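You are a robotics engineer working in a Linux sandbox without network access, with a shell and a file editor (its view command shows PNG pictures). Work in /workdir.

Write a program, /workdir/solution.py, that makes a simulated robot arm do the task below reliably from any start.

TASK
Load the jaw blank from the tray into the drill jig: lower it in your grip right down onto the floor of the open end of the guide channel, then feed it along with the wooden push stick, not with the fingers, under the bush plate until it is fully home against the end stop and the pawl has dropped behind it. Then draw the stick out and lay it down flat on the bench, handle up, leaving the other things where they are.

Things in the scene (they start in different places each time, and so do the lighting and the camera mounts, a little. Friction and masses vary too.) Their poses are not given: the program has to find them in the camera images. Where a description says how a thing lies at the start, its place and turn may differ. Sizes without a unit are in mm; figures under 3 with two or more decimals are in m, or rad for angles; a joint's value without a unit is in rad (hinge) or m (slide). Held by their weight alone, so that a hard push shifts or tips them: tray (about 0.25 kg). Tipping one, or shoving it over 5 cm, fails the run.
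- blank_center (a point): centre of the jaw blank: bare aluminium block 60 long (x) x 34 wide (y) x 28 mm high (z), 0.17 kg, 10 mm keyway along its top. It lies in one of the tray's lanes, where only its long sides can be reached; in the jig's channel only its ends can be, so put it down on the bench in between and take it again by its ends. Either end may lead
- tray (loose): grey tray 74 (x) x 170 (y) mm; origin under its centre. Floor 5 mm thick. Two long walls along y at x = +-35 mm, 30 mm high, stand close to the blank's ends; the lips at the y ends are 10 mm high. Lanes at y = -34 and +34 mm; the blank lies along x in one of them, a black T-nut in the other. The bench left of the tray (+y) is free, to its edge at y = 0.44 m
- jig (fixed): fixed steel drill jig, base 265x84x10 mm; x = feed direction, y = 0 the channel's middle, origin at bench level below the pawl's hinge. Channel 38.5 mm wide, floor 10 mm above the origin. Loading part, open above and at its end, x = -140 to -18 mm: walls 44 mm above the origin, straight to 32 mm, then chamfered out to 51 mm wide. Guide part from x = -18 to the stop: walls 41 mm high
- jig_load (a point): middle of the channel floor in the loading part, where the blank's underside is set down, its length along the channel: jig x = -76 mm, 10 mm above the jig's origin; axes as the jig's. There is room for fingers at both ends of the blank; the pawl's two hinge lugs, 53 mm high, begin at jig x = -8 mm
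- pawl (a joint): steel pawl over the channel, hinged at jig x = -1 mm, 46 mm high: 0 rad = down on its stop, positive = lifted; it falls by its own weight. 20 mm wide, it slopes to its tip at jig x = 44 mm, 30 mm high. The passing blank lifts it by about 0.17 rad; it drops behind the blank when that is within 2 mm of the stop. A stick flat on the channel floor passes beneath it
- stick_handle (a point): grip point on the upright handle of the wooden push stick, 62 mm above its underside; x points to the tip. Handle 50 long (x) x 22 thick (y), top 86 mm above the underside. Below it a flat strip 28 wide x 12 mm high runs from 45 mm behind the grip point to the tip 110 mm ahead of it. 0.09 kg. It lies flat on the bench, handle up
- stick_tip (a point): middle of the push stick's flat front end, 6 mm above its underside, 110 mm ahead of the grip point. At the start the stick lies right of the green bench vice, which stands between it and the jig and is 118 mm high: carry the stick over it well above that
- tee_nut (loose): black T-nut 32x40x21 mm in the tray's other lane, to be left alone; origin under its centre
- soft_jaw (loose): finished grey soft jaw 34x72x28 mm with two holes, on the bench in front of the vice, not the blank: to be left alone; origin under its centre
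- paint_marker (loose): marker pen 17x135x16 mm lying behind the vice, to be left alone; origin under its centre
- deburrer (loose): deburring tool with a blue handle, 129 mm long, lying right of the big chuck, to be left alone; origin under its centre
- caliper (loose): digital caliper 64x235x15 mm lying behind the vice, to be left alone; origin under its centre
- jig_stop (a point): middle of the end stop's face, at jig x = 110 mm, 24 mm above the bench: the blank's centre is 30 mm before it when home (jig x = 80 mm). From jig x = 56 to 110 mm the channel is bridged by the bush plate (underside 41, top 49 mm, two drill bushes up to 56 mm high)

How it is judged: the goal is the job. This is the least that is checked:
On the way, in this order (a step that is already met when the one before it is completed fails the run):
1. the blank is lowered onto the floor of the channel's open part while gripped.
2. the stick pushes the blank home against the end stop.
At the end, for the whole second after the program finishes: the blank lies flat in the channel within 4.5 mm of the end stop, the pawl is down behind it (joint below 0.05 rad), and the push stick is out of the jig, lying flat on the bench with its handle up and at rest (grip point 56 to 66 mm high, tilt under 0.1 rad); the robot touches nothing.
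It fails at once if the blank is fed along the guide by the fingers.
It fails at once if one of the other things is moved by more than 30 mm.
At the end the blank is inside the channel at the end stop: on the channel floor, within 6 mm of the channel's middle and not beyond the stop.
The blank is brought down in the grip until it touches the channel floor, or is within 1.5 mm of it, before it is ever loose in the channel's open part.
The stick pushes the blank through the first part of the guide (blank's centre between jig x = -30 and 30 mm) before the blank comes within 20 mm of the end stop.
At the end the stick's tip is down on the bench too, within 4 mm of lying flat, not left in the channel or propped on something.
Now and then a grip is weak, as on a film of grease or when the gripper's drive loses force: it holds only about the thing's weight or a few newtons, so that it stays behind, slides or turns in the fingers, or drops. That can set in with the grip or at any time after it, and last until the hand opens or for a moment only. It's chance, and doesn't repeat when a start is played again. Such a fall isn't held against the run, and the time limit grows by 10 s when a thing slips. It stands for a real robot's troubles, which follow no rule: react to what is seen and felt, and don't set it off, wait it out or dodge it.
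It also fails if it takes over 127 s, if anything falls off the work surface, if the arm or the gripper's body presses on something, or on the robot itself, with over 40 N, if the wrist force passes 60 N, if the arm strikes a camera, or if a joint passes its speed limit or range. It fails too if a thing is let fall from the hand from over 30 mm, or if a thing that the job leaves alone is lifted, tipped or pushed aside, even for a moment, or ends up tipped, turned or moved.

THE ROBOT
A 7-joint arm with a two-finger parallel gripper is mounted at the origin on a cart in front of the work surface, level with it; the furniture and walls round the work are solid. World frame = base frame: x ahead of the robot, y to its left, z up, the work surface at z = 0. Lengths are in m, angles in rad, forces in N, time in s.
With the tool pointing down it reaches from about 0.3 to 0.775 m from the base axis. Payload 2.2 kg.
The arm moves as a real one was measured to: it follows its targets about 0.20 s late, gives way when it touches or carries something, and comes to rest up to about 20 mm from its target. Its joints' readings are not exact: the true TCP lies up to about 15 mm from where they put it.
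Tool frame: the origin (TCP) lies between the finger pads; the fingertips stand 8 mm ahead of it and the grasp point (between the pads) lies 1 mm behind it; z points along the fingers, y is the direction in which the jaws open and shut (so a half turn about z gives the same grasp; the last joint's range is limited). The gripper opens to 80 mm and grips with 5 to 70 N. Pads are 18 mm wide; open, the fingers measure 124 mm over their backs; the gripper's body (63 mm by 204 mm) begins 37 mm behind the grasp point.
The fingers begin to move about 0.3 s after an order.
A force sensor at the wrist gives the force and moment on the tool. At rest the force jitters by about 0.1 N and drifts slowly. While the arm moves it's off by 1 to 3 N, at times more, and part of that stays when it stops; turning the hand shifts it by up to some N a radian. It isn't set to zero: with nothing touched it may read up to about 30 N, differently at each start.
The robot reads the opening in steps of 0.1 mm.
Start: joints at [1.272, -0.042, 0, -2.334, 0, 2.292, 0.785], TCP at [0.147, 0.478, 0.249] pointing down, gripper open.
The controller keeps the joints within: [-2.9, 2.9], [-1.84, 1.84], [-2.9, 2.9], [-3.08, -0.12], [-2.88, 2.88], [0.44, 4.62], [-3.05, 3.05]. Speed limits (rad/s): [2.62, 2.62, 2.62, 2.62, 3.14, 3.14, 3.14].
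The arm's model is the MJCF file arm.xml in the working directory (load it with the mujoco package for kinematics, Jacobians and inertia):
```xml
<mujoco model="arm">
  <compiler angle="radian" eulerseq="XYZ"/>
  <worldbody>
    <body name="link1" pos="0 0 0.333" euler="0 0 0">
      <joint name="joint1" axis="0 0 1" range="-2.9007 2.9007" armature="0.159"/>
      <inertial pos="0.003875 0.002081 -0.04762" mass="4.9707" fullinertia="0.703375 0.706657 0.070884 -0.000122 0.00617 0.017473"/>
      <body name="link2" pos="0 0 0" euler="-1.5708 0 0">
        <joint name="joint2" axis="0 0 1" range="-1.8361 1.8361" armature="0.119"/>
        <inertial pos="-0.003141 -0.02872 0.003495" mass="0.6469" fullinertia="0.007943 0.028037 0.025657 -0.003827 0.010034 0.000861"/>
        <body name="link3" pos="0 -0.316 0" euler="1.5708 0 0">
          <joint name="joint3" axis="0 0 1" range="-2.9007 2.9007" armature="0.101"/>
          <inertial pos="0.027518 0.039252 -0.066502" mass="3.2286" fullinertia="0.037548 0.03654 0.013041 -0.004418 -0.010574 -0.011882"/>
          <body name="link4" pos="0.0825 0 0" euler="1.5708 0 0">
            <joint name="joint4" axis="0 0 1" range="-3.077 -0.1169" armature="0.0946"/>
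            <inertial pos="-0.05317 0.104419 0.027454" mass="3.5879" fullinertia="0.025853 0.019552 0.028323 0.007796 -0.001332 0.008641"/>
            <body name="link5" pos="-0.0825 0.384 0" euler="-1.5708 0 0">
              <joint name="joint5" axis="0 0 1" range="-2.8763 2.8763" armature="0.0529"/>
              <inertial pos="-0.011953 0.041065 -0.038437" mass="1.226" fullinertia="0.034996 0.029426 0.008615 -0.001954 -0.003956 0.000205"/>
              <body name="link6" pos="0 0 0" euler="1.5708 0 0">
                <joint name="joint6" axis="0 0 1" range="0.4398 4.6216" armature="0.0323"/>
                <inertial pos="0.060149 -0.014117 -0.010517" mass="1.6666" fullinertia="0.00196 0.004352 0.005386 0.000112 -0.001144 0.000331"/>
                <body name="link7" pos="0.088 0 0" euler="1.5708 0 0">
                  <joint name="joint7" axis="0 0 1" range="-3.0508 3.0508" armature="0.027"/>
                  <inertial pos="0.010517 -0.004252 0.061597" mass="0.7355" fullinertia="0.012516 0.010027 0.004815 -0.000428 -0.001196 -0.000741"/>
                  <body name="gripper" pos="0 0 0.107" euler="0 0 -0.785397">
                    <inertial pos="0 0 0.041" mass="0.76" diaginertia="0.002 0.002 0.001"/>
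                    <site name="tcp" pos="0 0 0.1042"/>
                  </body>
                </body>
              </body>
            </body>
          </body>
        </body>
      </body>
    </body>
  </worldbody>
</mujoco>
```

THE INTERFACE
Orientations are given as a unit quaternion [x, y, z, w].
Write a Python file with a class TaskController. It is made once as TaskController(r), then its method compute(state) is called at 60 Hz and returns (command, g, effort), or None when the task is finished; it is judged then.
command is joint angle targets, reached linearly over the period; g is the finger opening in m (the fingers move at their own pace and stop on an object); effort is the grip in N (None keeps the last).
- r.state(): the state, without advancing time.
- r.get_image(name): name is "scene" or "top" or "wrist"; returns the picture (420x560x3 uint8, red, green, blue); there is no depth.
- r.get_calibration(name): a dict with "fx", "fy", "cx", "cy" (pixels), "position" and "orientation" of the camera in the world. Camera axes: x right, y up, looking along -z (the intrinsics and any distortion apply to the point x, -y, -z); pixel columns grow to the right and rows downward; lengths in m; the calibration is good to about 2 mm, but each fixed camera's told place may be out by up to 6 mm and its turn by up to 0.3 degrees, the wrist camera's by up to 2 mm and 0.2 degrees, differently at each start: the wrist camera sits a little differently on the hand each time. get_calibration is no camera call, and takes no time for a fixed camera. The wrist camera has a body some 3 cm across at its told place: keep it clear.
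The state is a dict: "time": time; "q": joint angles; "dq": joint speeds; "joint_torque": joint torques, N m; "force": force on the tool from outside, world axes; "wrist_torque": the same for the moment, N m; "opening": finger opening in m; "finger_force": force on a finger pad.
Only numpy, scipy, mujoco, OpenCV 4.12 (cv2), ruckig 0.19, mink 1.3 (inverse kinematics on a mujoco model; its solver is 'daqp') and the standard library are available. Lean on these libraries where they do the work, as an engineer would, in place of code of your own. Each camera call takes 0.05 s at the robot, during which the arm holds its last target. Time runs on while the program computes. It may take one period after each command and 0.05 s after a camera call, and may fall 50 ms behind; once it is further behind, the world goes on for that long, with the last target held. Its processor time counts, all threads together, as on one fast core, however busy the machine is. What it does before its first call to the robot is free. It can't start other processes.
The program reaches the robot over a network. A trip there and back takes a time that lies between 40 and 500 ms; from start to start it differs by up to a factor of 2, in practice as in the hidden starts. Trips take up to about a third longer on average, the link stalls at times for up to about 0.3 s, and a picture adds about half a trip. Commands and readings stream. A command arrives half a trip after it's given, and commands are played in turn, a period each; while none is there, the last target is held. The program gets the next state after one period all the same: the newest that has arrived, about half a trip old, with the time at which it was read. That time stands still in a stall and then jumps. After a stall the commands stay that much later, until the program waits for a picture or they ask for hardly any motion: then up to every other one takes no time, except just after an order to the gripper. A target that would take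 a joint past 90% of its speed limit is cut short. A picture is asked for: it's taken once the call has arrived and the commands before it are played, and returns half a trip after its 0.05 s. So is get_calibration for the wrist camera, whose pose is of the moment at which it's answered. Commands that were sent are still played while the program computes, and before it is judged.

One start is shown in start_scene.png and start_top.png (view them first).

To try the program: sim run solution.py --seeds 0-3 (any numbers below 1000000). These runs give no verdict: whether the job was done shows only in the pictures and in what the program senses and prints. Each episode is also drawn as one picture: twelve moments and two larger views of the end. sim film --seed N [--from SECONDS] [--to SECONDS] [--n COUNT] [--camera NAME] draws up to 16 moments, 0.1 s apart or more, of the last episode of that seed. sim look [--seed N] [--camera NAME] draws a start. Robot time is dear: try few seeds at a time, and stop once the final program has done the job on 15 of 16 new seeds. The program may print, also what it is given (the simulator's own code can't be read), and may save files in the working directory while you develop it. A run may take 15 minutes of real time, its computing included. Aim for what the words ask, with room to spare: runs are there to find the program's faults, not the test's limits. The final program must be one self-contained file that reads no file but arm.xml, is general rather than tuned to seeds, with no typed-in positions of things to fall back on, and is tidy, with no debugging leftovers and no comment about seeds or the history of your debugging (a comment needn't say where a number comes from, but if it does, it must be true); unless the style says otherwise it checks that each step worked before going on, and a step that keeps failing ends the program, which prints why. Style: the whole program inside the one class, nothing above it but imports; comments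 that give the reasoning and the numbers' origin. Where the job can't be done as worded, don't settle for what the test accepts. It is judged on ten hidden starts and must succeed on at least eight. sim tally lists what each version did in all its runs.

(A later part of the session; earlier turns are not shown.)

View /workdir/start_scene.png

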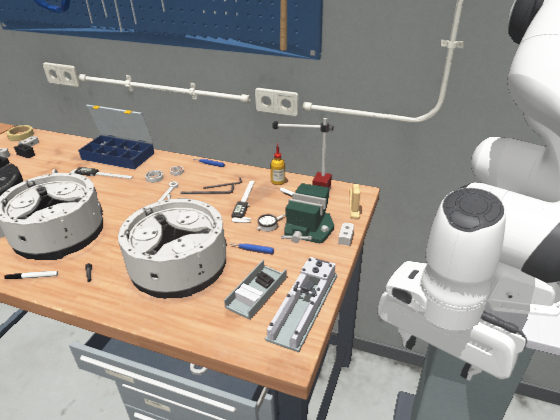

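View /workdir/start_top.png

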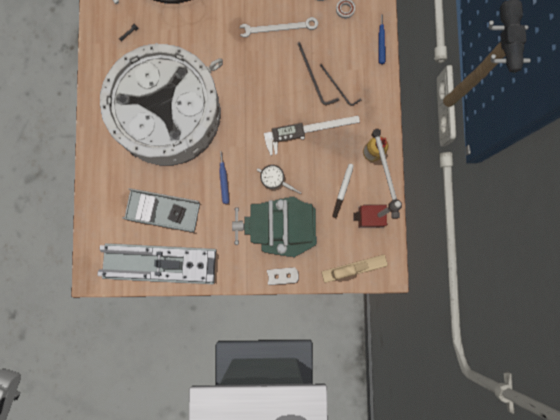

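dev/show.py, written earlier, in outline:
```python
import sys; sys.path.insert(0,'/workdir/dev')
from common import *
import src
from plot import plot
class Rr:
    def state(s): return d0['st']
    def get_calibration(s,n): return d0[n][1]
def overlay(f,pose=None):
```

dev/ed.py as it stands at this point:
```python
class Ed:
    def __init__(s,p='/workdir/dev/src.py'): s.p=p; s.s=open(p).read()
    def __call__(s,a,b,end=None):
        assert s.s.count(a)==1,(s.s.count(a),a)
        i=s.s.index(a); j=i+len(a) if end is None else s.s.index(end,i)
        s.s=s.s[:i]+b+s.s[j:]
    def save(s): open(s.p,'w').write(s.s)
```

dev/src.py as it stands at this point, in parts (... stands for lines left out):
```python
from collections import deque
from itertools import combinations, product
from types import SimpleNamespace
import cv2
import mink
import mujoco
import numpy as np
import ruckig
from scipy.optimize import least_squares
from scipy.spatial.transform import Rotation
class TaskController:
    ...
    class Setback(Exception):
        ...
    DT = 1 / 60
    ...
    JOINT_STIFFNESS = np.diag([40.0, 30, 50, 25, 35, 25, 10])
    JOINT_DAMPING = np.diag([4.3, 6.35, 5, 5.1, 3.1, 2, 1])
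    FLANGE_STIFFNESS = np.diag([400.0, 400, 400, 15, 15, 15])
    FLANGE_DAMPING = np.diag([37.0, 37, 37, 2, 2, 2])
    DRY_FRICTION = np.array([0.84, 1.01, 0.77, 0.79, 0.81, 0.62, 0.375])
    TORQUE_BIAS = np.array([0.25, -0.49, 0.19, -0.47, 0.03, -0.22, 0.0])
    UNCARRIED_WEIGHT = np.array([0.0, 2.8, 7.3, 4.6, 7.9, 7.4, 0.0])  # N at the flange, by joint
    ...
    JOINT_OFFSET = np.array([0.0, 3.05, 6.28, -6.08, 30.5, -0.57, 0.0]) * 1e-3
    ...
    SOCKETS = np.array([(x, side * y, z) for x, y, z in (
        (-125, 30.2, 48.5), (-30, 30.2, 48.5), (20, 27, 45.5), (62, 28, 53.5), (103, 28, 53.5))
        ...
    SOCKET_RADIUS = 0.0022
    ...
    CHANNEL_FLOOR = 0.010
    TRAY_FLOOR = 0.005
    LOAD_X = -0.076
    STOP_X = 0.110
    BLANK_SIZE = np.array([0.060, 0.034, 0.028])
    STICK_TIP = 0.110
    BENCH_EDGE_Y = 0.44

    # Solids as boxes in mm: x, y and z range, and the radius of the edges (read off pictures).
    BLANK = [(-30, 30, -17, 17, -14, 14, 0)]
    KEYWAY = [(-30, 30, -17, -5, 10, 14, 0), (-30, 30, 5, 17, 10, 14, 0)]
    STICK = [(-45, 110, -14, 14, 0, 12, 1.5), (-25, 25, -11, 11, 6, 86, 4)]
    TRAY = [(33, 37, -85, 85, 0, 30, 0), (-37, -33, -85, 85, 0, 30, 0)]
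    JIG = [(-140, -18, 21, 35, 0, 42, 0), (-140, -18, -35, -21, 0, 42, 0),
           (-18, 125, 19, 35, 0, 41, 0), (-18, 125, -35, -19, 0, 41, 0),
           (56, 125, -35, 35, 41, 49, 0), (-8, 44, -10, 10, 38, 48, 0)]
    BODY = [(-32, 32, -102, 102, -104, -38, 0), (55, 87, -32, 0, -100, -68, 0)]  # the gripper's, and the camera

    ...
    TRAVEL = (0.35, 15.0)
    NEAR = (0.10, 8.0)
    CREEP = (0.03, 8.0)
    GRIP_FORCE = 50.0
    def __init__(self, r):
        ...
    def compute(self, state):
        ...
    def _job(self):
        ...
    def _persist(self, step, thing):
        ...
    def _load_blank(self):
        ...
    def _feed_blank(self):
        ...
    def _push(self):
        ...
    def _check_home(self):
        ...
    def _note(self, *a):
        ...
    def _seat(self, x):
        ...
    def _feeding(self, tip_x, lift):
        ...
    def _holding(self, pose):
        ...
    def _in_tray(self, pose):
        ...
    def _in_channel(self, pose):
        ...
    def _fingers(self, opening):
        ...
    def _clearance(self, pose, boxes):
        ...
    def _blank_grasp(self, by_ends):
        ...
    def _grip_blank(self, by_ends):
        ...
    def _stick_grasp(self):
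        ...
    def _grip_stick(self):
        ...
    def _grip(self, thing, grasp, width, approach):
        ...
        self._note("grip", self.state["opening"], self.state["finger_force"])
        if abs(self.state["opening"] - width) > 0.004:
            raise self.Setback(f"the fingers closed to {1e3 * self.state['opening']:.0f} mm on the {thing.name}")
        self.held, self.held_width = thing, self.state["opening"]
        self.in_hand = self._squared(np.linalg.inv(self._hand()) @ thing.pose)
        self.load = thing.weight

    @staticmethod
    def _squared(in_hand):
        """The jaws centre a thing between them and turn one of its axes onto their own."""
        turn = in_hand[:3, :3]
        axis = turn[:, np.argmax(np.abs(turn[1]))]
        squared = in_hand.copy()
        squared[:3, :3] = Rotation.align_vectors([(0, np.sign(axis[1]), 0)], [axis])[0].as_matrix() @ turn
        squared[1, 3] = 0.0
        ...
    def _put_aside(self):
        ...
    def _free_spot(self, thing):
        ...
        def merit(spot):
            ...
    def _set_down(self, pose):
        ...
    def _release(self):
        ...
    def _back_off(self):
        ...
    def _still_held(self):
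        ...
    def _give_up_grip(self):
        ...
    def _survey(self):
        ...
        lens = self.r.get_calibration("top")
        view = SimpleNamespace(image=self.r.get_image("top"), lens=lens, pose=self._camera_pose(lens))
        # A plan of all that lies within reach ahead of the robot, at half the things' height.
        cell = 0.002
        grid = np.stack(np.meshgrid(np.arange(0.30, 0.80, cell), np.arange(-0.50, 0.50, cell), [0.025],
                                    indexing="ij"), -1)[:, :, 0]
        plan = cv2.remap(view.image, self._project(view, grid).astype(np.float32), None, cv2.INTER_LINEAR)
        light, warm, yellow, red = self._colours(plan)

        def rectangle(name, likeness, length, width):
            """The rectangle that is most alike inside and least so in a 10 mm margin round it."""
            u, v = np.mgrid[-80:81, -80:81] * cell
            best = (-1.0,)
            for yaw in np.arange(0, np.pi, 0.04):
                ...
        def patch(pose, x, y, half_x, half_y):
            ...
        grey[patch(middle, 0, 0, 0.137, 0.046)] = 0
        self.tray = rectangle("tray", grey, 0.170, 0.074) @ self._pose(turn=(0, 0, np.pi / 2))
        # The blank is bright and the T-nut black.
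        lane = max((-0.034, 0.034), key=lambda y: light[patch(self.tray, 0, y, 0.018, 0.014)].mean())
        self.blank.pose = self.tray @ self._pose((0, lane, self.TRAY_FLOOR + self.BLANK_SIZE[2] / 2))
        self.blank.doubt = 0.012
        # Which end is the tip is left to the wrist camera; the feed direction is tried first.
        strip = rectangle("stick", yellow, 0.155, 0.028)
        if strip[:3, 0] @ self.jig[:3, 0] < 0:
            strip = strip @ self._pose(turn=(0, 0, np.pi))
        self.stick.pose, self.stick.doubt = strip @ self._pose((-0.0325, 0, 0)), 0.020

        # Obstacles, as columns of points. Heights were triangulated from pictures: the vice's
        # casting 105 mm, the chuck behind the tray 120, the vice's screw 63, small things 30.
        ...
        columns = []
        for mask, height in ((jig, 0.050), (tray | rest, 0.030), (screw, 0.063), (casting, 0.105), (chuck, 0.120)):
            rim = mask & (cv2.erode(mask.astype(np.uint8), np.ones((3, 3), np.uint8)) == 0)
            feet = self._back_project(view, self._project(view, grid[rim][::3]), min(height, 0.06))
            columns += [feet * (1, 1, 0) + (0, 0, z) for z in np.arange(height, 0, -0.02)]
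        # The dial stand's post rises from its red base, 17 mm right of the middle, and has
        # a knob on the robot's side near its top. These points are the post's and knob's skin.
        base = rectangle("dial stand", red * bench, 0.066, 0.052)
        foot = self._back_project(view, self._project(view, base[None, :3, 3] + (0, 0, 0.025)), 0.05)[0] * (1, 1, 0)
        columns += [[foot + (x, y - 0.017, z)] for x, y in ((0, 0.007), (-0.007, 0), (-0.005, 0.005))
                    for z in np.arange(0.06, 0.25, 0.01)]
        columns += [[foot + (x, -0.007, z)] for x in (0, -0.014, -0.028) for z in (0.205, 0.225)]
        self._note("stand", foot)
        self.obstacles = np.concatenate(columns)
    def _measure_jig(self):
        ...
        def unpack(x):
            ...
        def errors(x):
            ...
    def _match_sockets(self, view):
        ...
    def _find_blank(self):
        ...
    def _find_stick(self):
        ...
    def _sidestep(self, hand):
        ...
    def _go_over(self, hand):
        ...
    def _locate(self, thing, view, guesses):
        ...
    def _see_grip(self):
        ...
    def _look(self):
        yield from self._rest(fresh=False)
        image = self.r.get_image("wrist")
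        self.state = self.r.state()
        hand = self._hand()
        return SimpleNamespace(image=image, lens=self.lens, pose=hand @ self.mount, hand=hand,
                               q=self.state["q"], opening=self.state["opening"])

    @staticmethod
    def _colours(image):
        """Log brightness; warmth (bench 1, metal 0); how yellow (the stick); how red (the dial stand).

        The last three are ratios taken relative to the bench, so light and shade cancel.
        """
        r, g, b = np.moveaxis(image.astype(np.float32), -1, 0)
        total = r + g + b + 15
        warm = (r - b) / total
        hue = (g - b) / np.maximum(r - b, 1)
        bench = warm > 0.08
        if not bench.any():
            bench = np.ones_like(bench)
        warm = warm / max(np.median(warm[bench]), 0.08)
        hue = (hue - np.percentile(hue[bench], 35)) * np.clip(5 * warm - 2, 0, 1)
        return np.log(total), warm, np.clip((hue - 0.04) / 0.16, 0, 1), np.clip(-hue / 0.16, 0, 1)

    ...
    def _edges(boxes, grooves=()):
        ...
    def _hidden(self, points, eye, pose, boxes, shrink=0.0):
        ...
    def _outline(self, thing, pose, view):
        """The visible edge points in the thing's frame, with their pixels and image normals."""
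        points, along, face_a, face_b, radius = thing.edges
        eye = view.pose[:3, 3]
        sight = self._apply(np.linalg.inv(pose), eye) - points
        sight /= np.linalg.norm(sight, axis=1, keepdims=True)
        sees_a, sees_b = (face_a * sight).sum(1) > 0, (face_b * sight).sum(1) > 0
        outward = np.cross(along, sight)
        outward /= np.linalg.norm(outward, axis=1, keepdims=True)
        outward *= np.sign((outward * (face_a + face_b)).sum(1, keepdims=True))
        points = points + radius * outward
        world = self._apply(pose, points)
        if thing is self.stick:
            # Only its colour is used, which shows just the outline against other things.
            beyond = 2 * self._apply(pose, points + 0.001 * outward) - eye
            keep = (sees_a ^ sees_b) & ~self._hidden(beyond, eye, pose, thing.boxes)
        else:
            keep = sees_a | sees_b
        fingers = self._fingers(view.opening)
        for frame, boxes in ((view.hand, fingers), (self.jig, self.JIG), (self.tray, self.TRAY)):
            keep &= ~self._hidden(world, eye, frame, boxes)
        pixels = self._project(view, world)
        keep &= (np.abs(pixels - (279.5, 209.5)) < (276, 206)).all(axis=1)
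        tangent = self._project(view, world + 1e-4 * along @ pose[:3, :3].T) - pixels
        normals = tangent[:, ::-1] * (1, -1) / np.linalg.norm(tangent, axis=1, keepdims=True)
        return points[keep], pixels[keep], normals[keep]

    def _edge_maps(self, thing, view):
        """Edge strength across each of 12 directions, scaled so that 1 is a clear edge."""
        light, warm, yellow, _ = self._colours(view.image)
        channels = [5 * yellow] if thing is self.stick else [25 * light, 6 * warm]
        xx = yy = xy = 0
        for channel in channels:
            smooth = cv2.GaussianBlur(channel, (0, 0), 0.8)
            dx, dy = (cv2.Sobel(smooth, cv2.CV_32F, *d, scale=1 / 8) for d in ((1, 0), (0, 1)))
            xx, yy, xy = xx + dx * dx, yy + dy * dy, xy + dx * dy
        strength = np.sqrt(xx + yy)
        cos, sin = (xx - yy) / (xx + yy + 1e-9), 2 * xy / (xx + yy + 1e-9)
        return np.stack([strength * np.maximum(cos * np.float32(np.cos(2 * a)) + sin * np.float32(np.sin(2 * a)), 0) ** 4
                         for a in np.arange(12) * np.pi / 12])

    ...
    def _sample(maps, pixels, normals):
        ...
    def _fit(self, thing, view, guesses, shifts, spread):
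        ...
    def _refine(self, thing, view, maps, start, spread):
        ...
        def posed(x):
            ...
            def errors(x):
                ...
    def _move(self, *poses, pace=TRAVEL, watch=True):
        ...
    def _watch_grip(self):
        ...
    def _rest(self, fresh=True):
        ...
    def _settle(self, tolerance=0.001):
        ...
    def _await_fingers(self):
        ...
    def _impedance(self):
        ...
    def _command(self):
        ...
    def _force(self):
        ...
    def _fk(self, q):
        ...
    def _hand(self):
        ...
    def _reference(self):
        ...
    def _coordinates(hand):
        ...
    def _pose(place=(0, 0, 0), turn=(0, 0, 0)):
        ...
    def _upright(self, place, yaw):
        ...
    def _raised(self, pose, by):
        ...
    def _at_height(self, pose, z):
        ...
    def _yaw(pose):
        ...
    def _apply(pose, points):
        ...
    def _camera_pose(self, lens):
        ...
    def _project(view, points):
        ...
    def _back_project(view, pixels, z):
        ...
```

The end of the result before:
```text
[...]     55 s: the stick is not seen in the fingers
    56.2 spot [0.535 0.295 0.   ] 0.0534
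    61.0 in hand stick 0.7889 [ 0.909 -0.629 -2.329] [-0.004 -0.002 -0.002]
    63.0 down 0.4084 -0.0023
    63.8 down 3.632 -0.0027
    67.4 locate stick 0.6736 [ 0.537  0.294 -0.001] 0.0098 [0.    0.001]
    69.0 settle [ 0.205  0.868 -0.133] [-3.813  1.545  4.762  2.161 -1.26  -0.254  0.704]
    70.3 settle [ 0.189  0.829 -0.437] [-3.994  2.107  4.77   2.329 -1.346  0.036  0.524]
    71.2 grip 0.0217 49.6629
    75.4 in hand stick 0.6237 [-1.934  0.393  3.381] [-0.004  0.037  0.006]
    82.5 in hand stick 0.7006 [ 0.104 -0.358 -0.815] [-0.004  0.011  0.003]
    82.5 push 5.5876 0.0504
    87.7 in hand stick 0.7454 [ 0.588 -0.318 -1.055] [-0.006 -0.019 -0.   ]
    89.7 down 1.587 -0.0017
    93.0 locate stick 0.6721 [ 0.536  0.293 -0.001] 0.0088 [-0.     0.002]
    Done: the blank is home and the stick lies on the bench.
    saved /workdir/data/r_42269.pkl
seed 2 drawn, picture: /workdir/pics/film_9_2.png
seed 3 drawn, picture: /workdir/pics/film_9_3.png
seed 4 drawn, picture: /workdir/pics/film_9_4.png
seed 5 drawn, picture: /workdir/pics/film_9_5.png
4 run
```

```bash
cd /workdir; cat > dev/s2.py <<'E'
from show import *
name=sys.argv[1]; ims=[]
for fn in sys.argv[2:]:
    d=pickle.load(open(f'/workdir/data/r_{fn}.pkl','rb')); ims+=[overlay(f) for f in d['fits'] if f['name']==name][:3]
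sheet(ims,'/tmp/a.png')
E
python dev/s2.py stick 43807 44755 43067 42269
```

View /tmp/a.png

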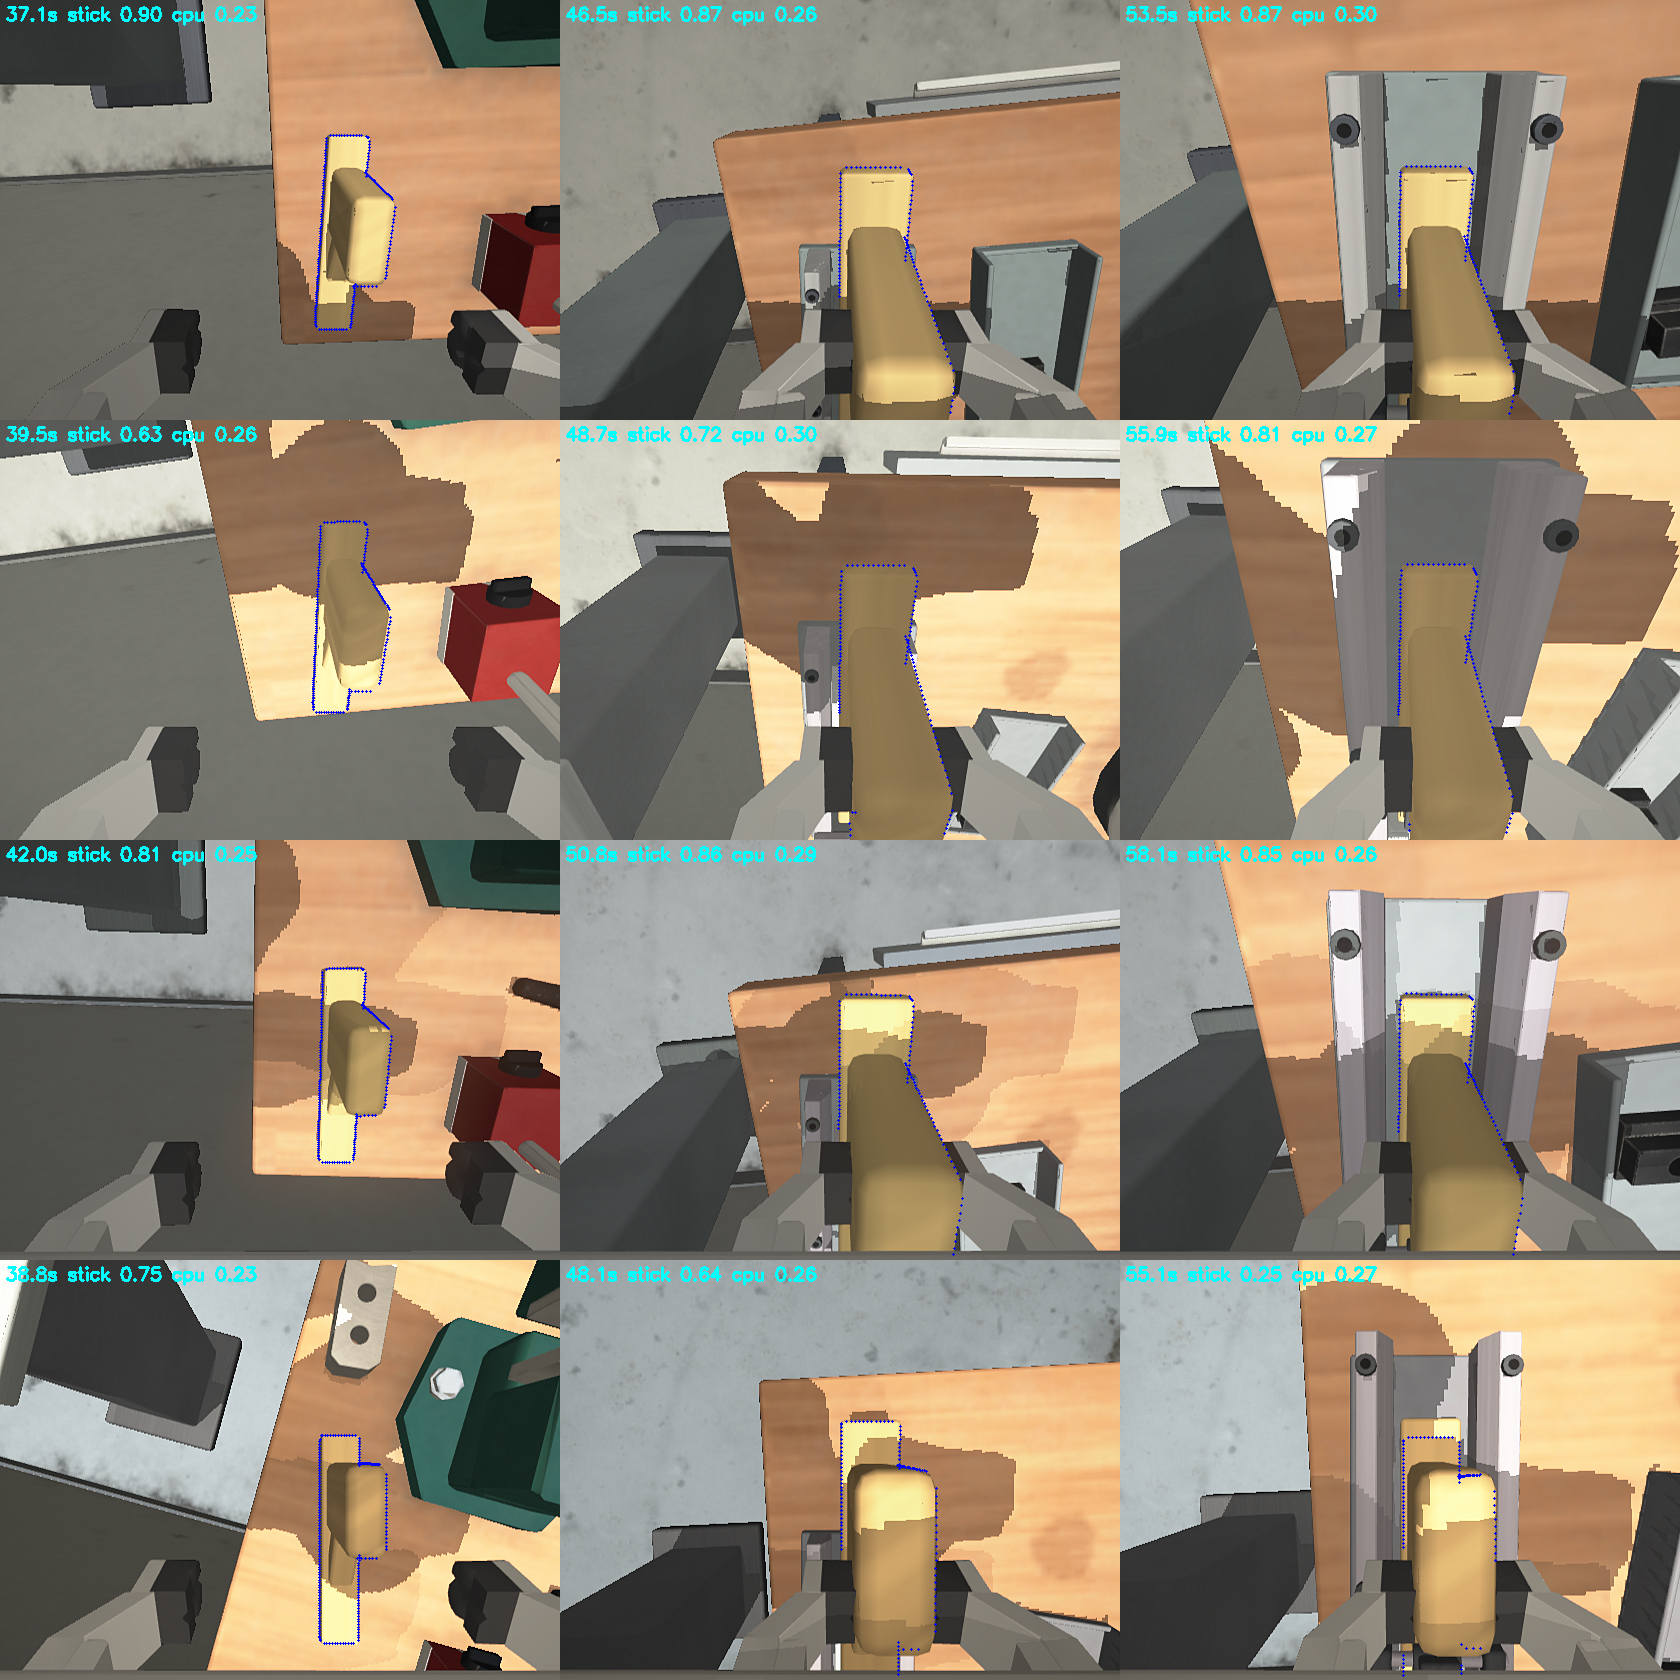

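```bash
cd /workdir/dev; python - <<'E'
from ed import Ed
rep=Ed()
rep('''        """Log brightness; warmth (bench 1''','''        """Log brightness, warmth (bench 1, metal 0) and hue (bench 0, the stick 0.25, red -0.3).

        The last two are ratios taken relative to the bench, so light and shade cancel.
        """
        r, g, b = np.moveaxis(image.astype(np.float32), -1, 0)
        total = r + g + b + 15
        warm = (r - b) / total
        hue = np.clip((g - b) / np.maximum(r - b, 1), 0, 1)
        # Overexposed wood looks yellower than it is.
        bench = (warm > 0.08) & (r < 250)
        if bench.sum() < 100:
            return np.log(total), warm / 0.2, np.zeros_like(hue)
        warm = warm / np.median(warm[bench])
        hue = (hue - np.percentile(hue[bench], 35)) * np.clip(5 * warm - 2, 0, 1)
        return np.log(total), warm, hue

''',"    @staticmethod\n    def _edges")
rep("        light, warm, yellow, red = self._colours(plan)","        light, warm, hue = self._colours(plan)")
rep('rectangle("stick", yellow,','rectangle("stick", np.clip((hue - 0.04) / 0.16, 0, 1),')
rep('red * bench','np.clip(-hue / 0.16, 0, 1) * bench')
rep("        light, warm, yellow, _ = self._colours(view.image)",'''        light, warm, hue = self._colours(view.image)
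        channels = [12 * light, 6 * warm, 30 * hue] if thing is self.stick else [25 * light, 6 * warm]
''',"        xx = yy")
rep("            # Only its colour is used",'''            # Its edges are rounded, so only outlines show: against other things, and the handle's
            # against the strip.
            keep = (sees_a ^ sees_b) & ~self._hidden(self._apply(pose, points + 0.001 * sight), eye, pose, thing.boxes)
''',"        else:\n            keep = sees_a | sees_b")
rep("(-25, 25, -11, 11, 6, 86, 4)","(-25, 25, -11, 11, 12, 86, 4)")
rep.save()
E
cat > t_fit.py <<'E'
from show import *
def refit(name,files,show=False):
    ims=[]; out=[]
    for fn in files:
        d=pickle.load(open(fn,'rb')); ref=None
        for f in d['fits']:
            if f['name']!=name: continue
            C.jig,C.tray=f['jig'],f['tray']; th=getattr(C,name)
            sp=f['spread'] if f['held'] else np.array([10,10,10,10,30,100])*1e-3
            f['out']=C._fit(th,f['view'],f['guesses'],f['shifts'],sp); sc,T=f['out']
            e=R.from_matrix(T[:3,:3]).as_euler('ZYX'); G=np.linalg.inv(f['view'].hand)@T; ge=R.from_matrix(G[:3,:3]).as_euler('ZYX')
            if not f['held']: print(fn[-9:-4],'%.0f'%f['t'],'free %.2f'%sc,T[:3,3]*1e3,e[1:]); last=T
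            else:
                if f['t']>0 and last is not None:
                    l=[x for x in d['log'] if x[4]==name and x[0]['time']>lt][0]; G0=np.linalg.inv(fk(l[0]['q']+d['offset']))@last; last=None
                ch=np.linalg.inv(G0)@G; print(fn[-9:-4],'%.0f'%f['t'],'   held %.2f'%sc,ch[:3,3]*1e3,R.from_matrix(ch[:3,:3]).as_rotvec())
            if not f['held']: lt=f['t']
            ims.append(overlay(f))
    return ims
if __name__=='__main__':
    ims=refit(sys.argv[1],sorted(glob.glob('/workdir/data/r_*.pkl'))); sheet(ims[:12],'/tmp/a.png')
E
python t_fit.py stick; python show.py ../data/r_43807.pkl 40 62
```

View /tmp/b.png

```text
Traceback (most recent call last):
  File "/workdir/dev/t_fit.py", line 1, in <module>
    from show import *
  File "/workdir/dev/show.py", line 9, in <module>
    C=src.TaskController(Rr())
  File "/workdir/dev/src.py", line 71, in __init__
    self.model = mujoco.MjModel.from_xml_path("arm.xml")
                 ~~~~~~~~~~~~~~~~~~~~~~~~~~~~^^^^^^^^^^^
ValueError: ParseXML: Error opening file 'arm.xml'
Traceback (most recent call last):
  File "/workdir/dev/show.py", line 9, in <module>
    C=src.TaskController(Rr())
  File "/workdir/dev/src.py", line 71, in __init__
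    self.model = mujoco.MjModel.from_xml_path("arm.xml")
                 ~~~~~~~~~~~~~~~~~~~~~~~~~~~~^^^^^^^^^^^
ValueError: ParseXML: Error opening file 'arm.xml'
```

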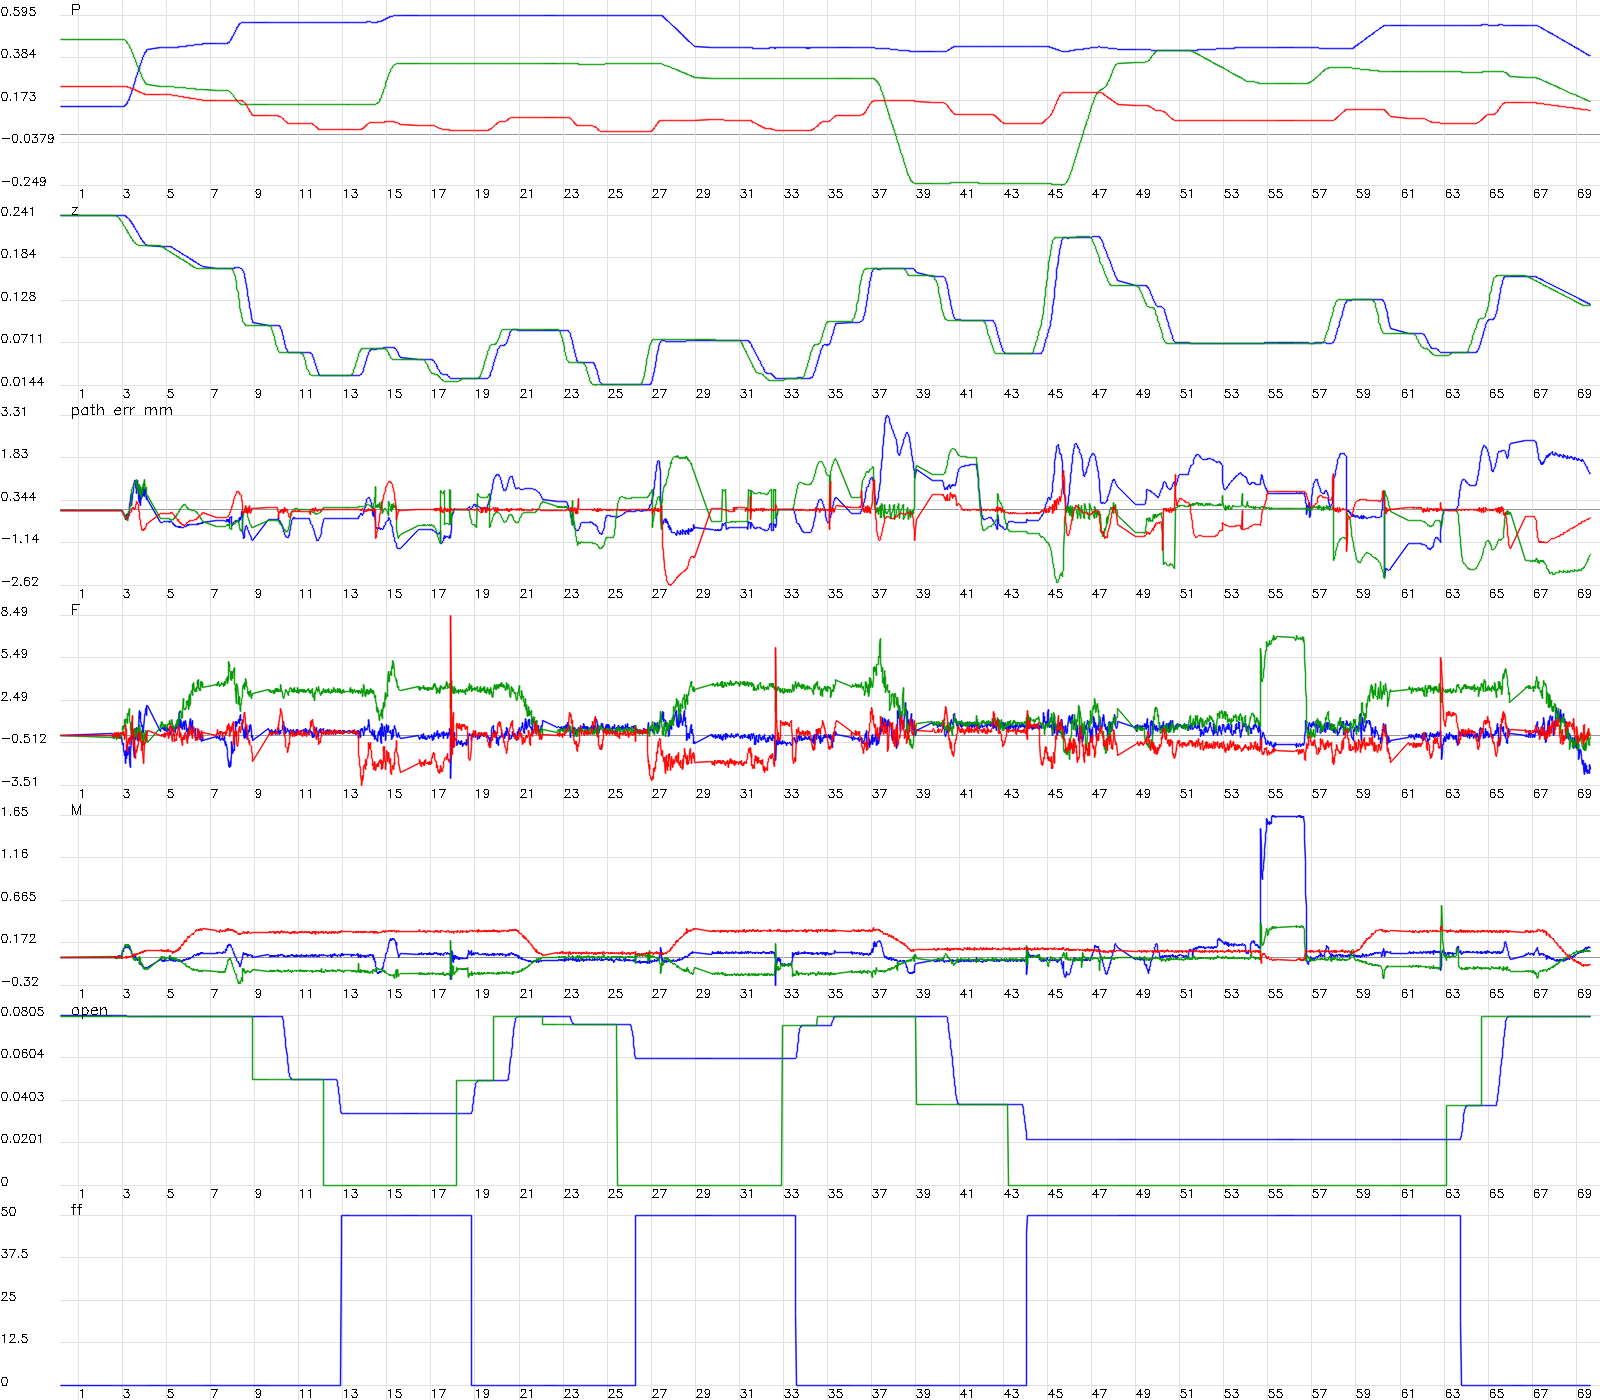

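```bash
cd /workdir; python dev/t_fit.py stick; python dev/show.py data/r_43807.pkl 40 62; python dev/t_fit.py blank;  python dev/t_fit.py stick >/dev/null
```

View /tmp/b.png

View /tmp/a.png

```text
42269 39 free 0.90 [ 421.1224 -157.1512   -2.9126] [-0.0134  0.0027]
42269 48    held 0.94 [-0.3456 -0.1158  0.502 ] [ 0.0081  0.0144 -0.0017]
42269 55    held 0.97 [-1.7112 -0.1941  0.1096] [ 0.0041  0.04   -0.0019]
42269 61    held 0.92 [-0.6293 -0.1857  0.4445] [ 0.0061  0.0167 -0.0027]
42269 67 free 0.91 [538.0607 294.5977  -3.7141] [-0.0094  0.0018]
42269 75    held 0.94 [-1.1311 -1.014   1.403 ] [ 0.0126  0.0337 -0.0039]
42269 82    held 0.94 [-1.8466 -1.0195  2.263 ] [ 0.0161  0.0411 -0.008 ]
42269 88    held 0.92 [-1.1762 -0.9926  1.1525] [ 0.0119  0.0347 -0.0073]
42269 93 free 0.89 [537.0128 293.0668  -3.2994] [-0.0088  0.0031]
43067 42 free 0.92 [ 424.8985 -230.3046   -4.8861] [-0.01    0.0024]
43067 51    held 0.93 [-1.641  -0.777   1.8912] [-0.0011  0.0406 -0.0035]
43067 58    held 0.92 [-2.0929 -0.8565  2.5466] [ 0.0013  0.0413 -0.006 ]
43067 63    held 0.94 [-1.7882 -0.7726  2.4625] [ 0.002   0.0348 -0.0036]
43067 70 free 0.90 [550.523  335.2224  -3.5172] [-0.0103  0.0021]
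43807 37 free 0.90 [ 410.5289 -228.7178   -3.7824] [-0.007   0.0037]
43807 46    held 0.93 [-4.3333 -0.5122 -0.522 ] [-0.0025  0.0946  0.0033]
43807 53    held 0.96 [-4.8207 -0.5505 -0.0007] [-0.0007  0.0969  0.0015]
43807 58    held 0.94 [-4.5356 -0.5372  0.1406] [0.0002 0.0889 0.0011]
43807 64 free 0.93 [542.9302 383.5172  -3.6843] [-0.0083  0.004 ]
44008 40 free 0.89 [ 437.883  -232.3538   -3.2583] [-0.005   0.0087]
44008 49    held 0.91 [-1.0604 -1.3648  0.7825] [-0.0004  0.033  -0.0053]
44008 56    held 0.91 [-1.5677 -1.3421  1.2477] [ 0.0022  0.0381 -0.0072]
44008 61    held 0.91 [-1.0428 -1.2666  1.2941] [ 0.0038  0.0258 -0.0058]
44008 67 free 0.90 [537.1243 312.9065  -3.2459] [-0.0076  0.0058]
44755 40 free 0.81 [ 439.4951 -235.8002   -1.4066] [-0.0056  0.0118]
44755 49    held 0.77 [-0.425  -0.3696 -1.2639] [-0.0087  0.0498  0.0041]
44755 56    held 0.79 [-0.7629 -0.4534 -1.0664] [-0.0083  0.0519  0.002 ]
44755 61    held 0.78 [-0.5119 -0.8088 -0.6337] [-0.0082  0.0372 -0.0091]
44755 67 free 0.78 [549.0773 303.2727  -1.2189] [0.0005 0.0068]
42269 9 free 0.92 [572.3906 201.2325  17.396 ] [ 0.0192 -0.0179]
42269 16    held 0.90 [0.29   0.8851 1.7979] [ 0.021  -0.001  -0.0052]
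42269 22 free 0.89 [535.1912 373.5453  13.3301] [-0.0029  0.0075]
42269 28    held 0.76 [ 0.8179 -0.4587  0.8777] [0.0001 0.0027 0.0019]
42269 35 free 0.88 [427.5195 257.3343  22.952 ] [-0.0003  0.0009]
43067 10 free 0.90 [552.3303 181.515   17.6167] [0.0192 0.0015]
43067 17    held 0.89 [ 0.4339  0.1454 -1.2109] [-0.0001 -0.0027  0.0036]
43067 24 free 0.92 [609.7602 374.9445  13.6432] [-0.001   0.0005]
43067 31    held 0.78 [ 0.579  -0.1077  0.7766] [ 0.0107  0.0027 -0.0002]
43067 38 free 0.88 [439.3796 308.9183  23.1928] [-0.005   0.0021]
43807 8 free 0.87 [572.1456 294.7961  18.0401] [ 0.0238 -0.0202]
43807 14    held 0.91 [0.12   0.7859 1.0926] [ 0.0228 -0.0085  0.0007]
43807 20 free 0.97 [640.853  393.4628  13.5846] [-0.0022  0.0098]
43807 27    held 0.75 [ 0.3414 -0.0135  0.6764] [ 0.0028  0.0041 -0.0006]
43807 34 free 0.82 [445.9489 291.6787  22.7468] [-0.0021  0.0052]
44008 9 free 0.86 [560.3498 151.5359  17.8914] [ 0.0183 -0.0006]
44008 16    held 0.87 [-0.0424 -0.0831  0.6009] [ 0.0009 -0.0052  0.0006]
44008 23 free 0.87 [593.2973 352.9475  13.3726] [-0.0005  0.0055]
44008 30    held 0.81 [-0.0579 -0.1983  0.915 ] [ 0.0075  0.0012 -0.0001]
44008 36 free 0.82 [431.635  280.153   23.0841] [-0.0046  0.0028]
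44755 9 free 0.79 [582.1765 212.2207  19.6744] [0.091  0.0038]
44755 16    held 0.77 [-1.5337  0.0582 -0.6147] [-0.0038 -0.076   0.0083]
44755 22 free 0.82 [609.64   373.1787  13.5571] [0.0034 0.0088]
44755 29    held 0.70 [ 0.2232 -0.2382 -1.9721] [ 0.0108 -0.0038 -0.0019]
44755 36 free 0.71 [445.3232 285.8814  23.1249] [0.0007 0.0055]
```

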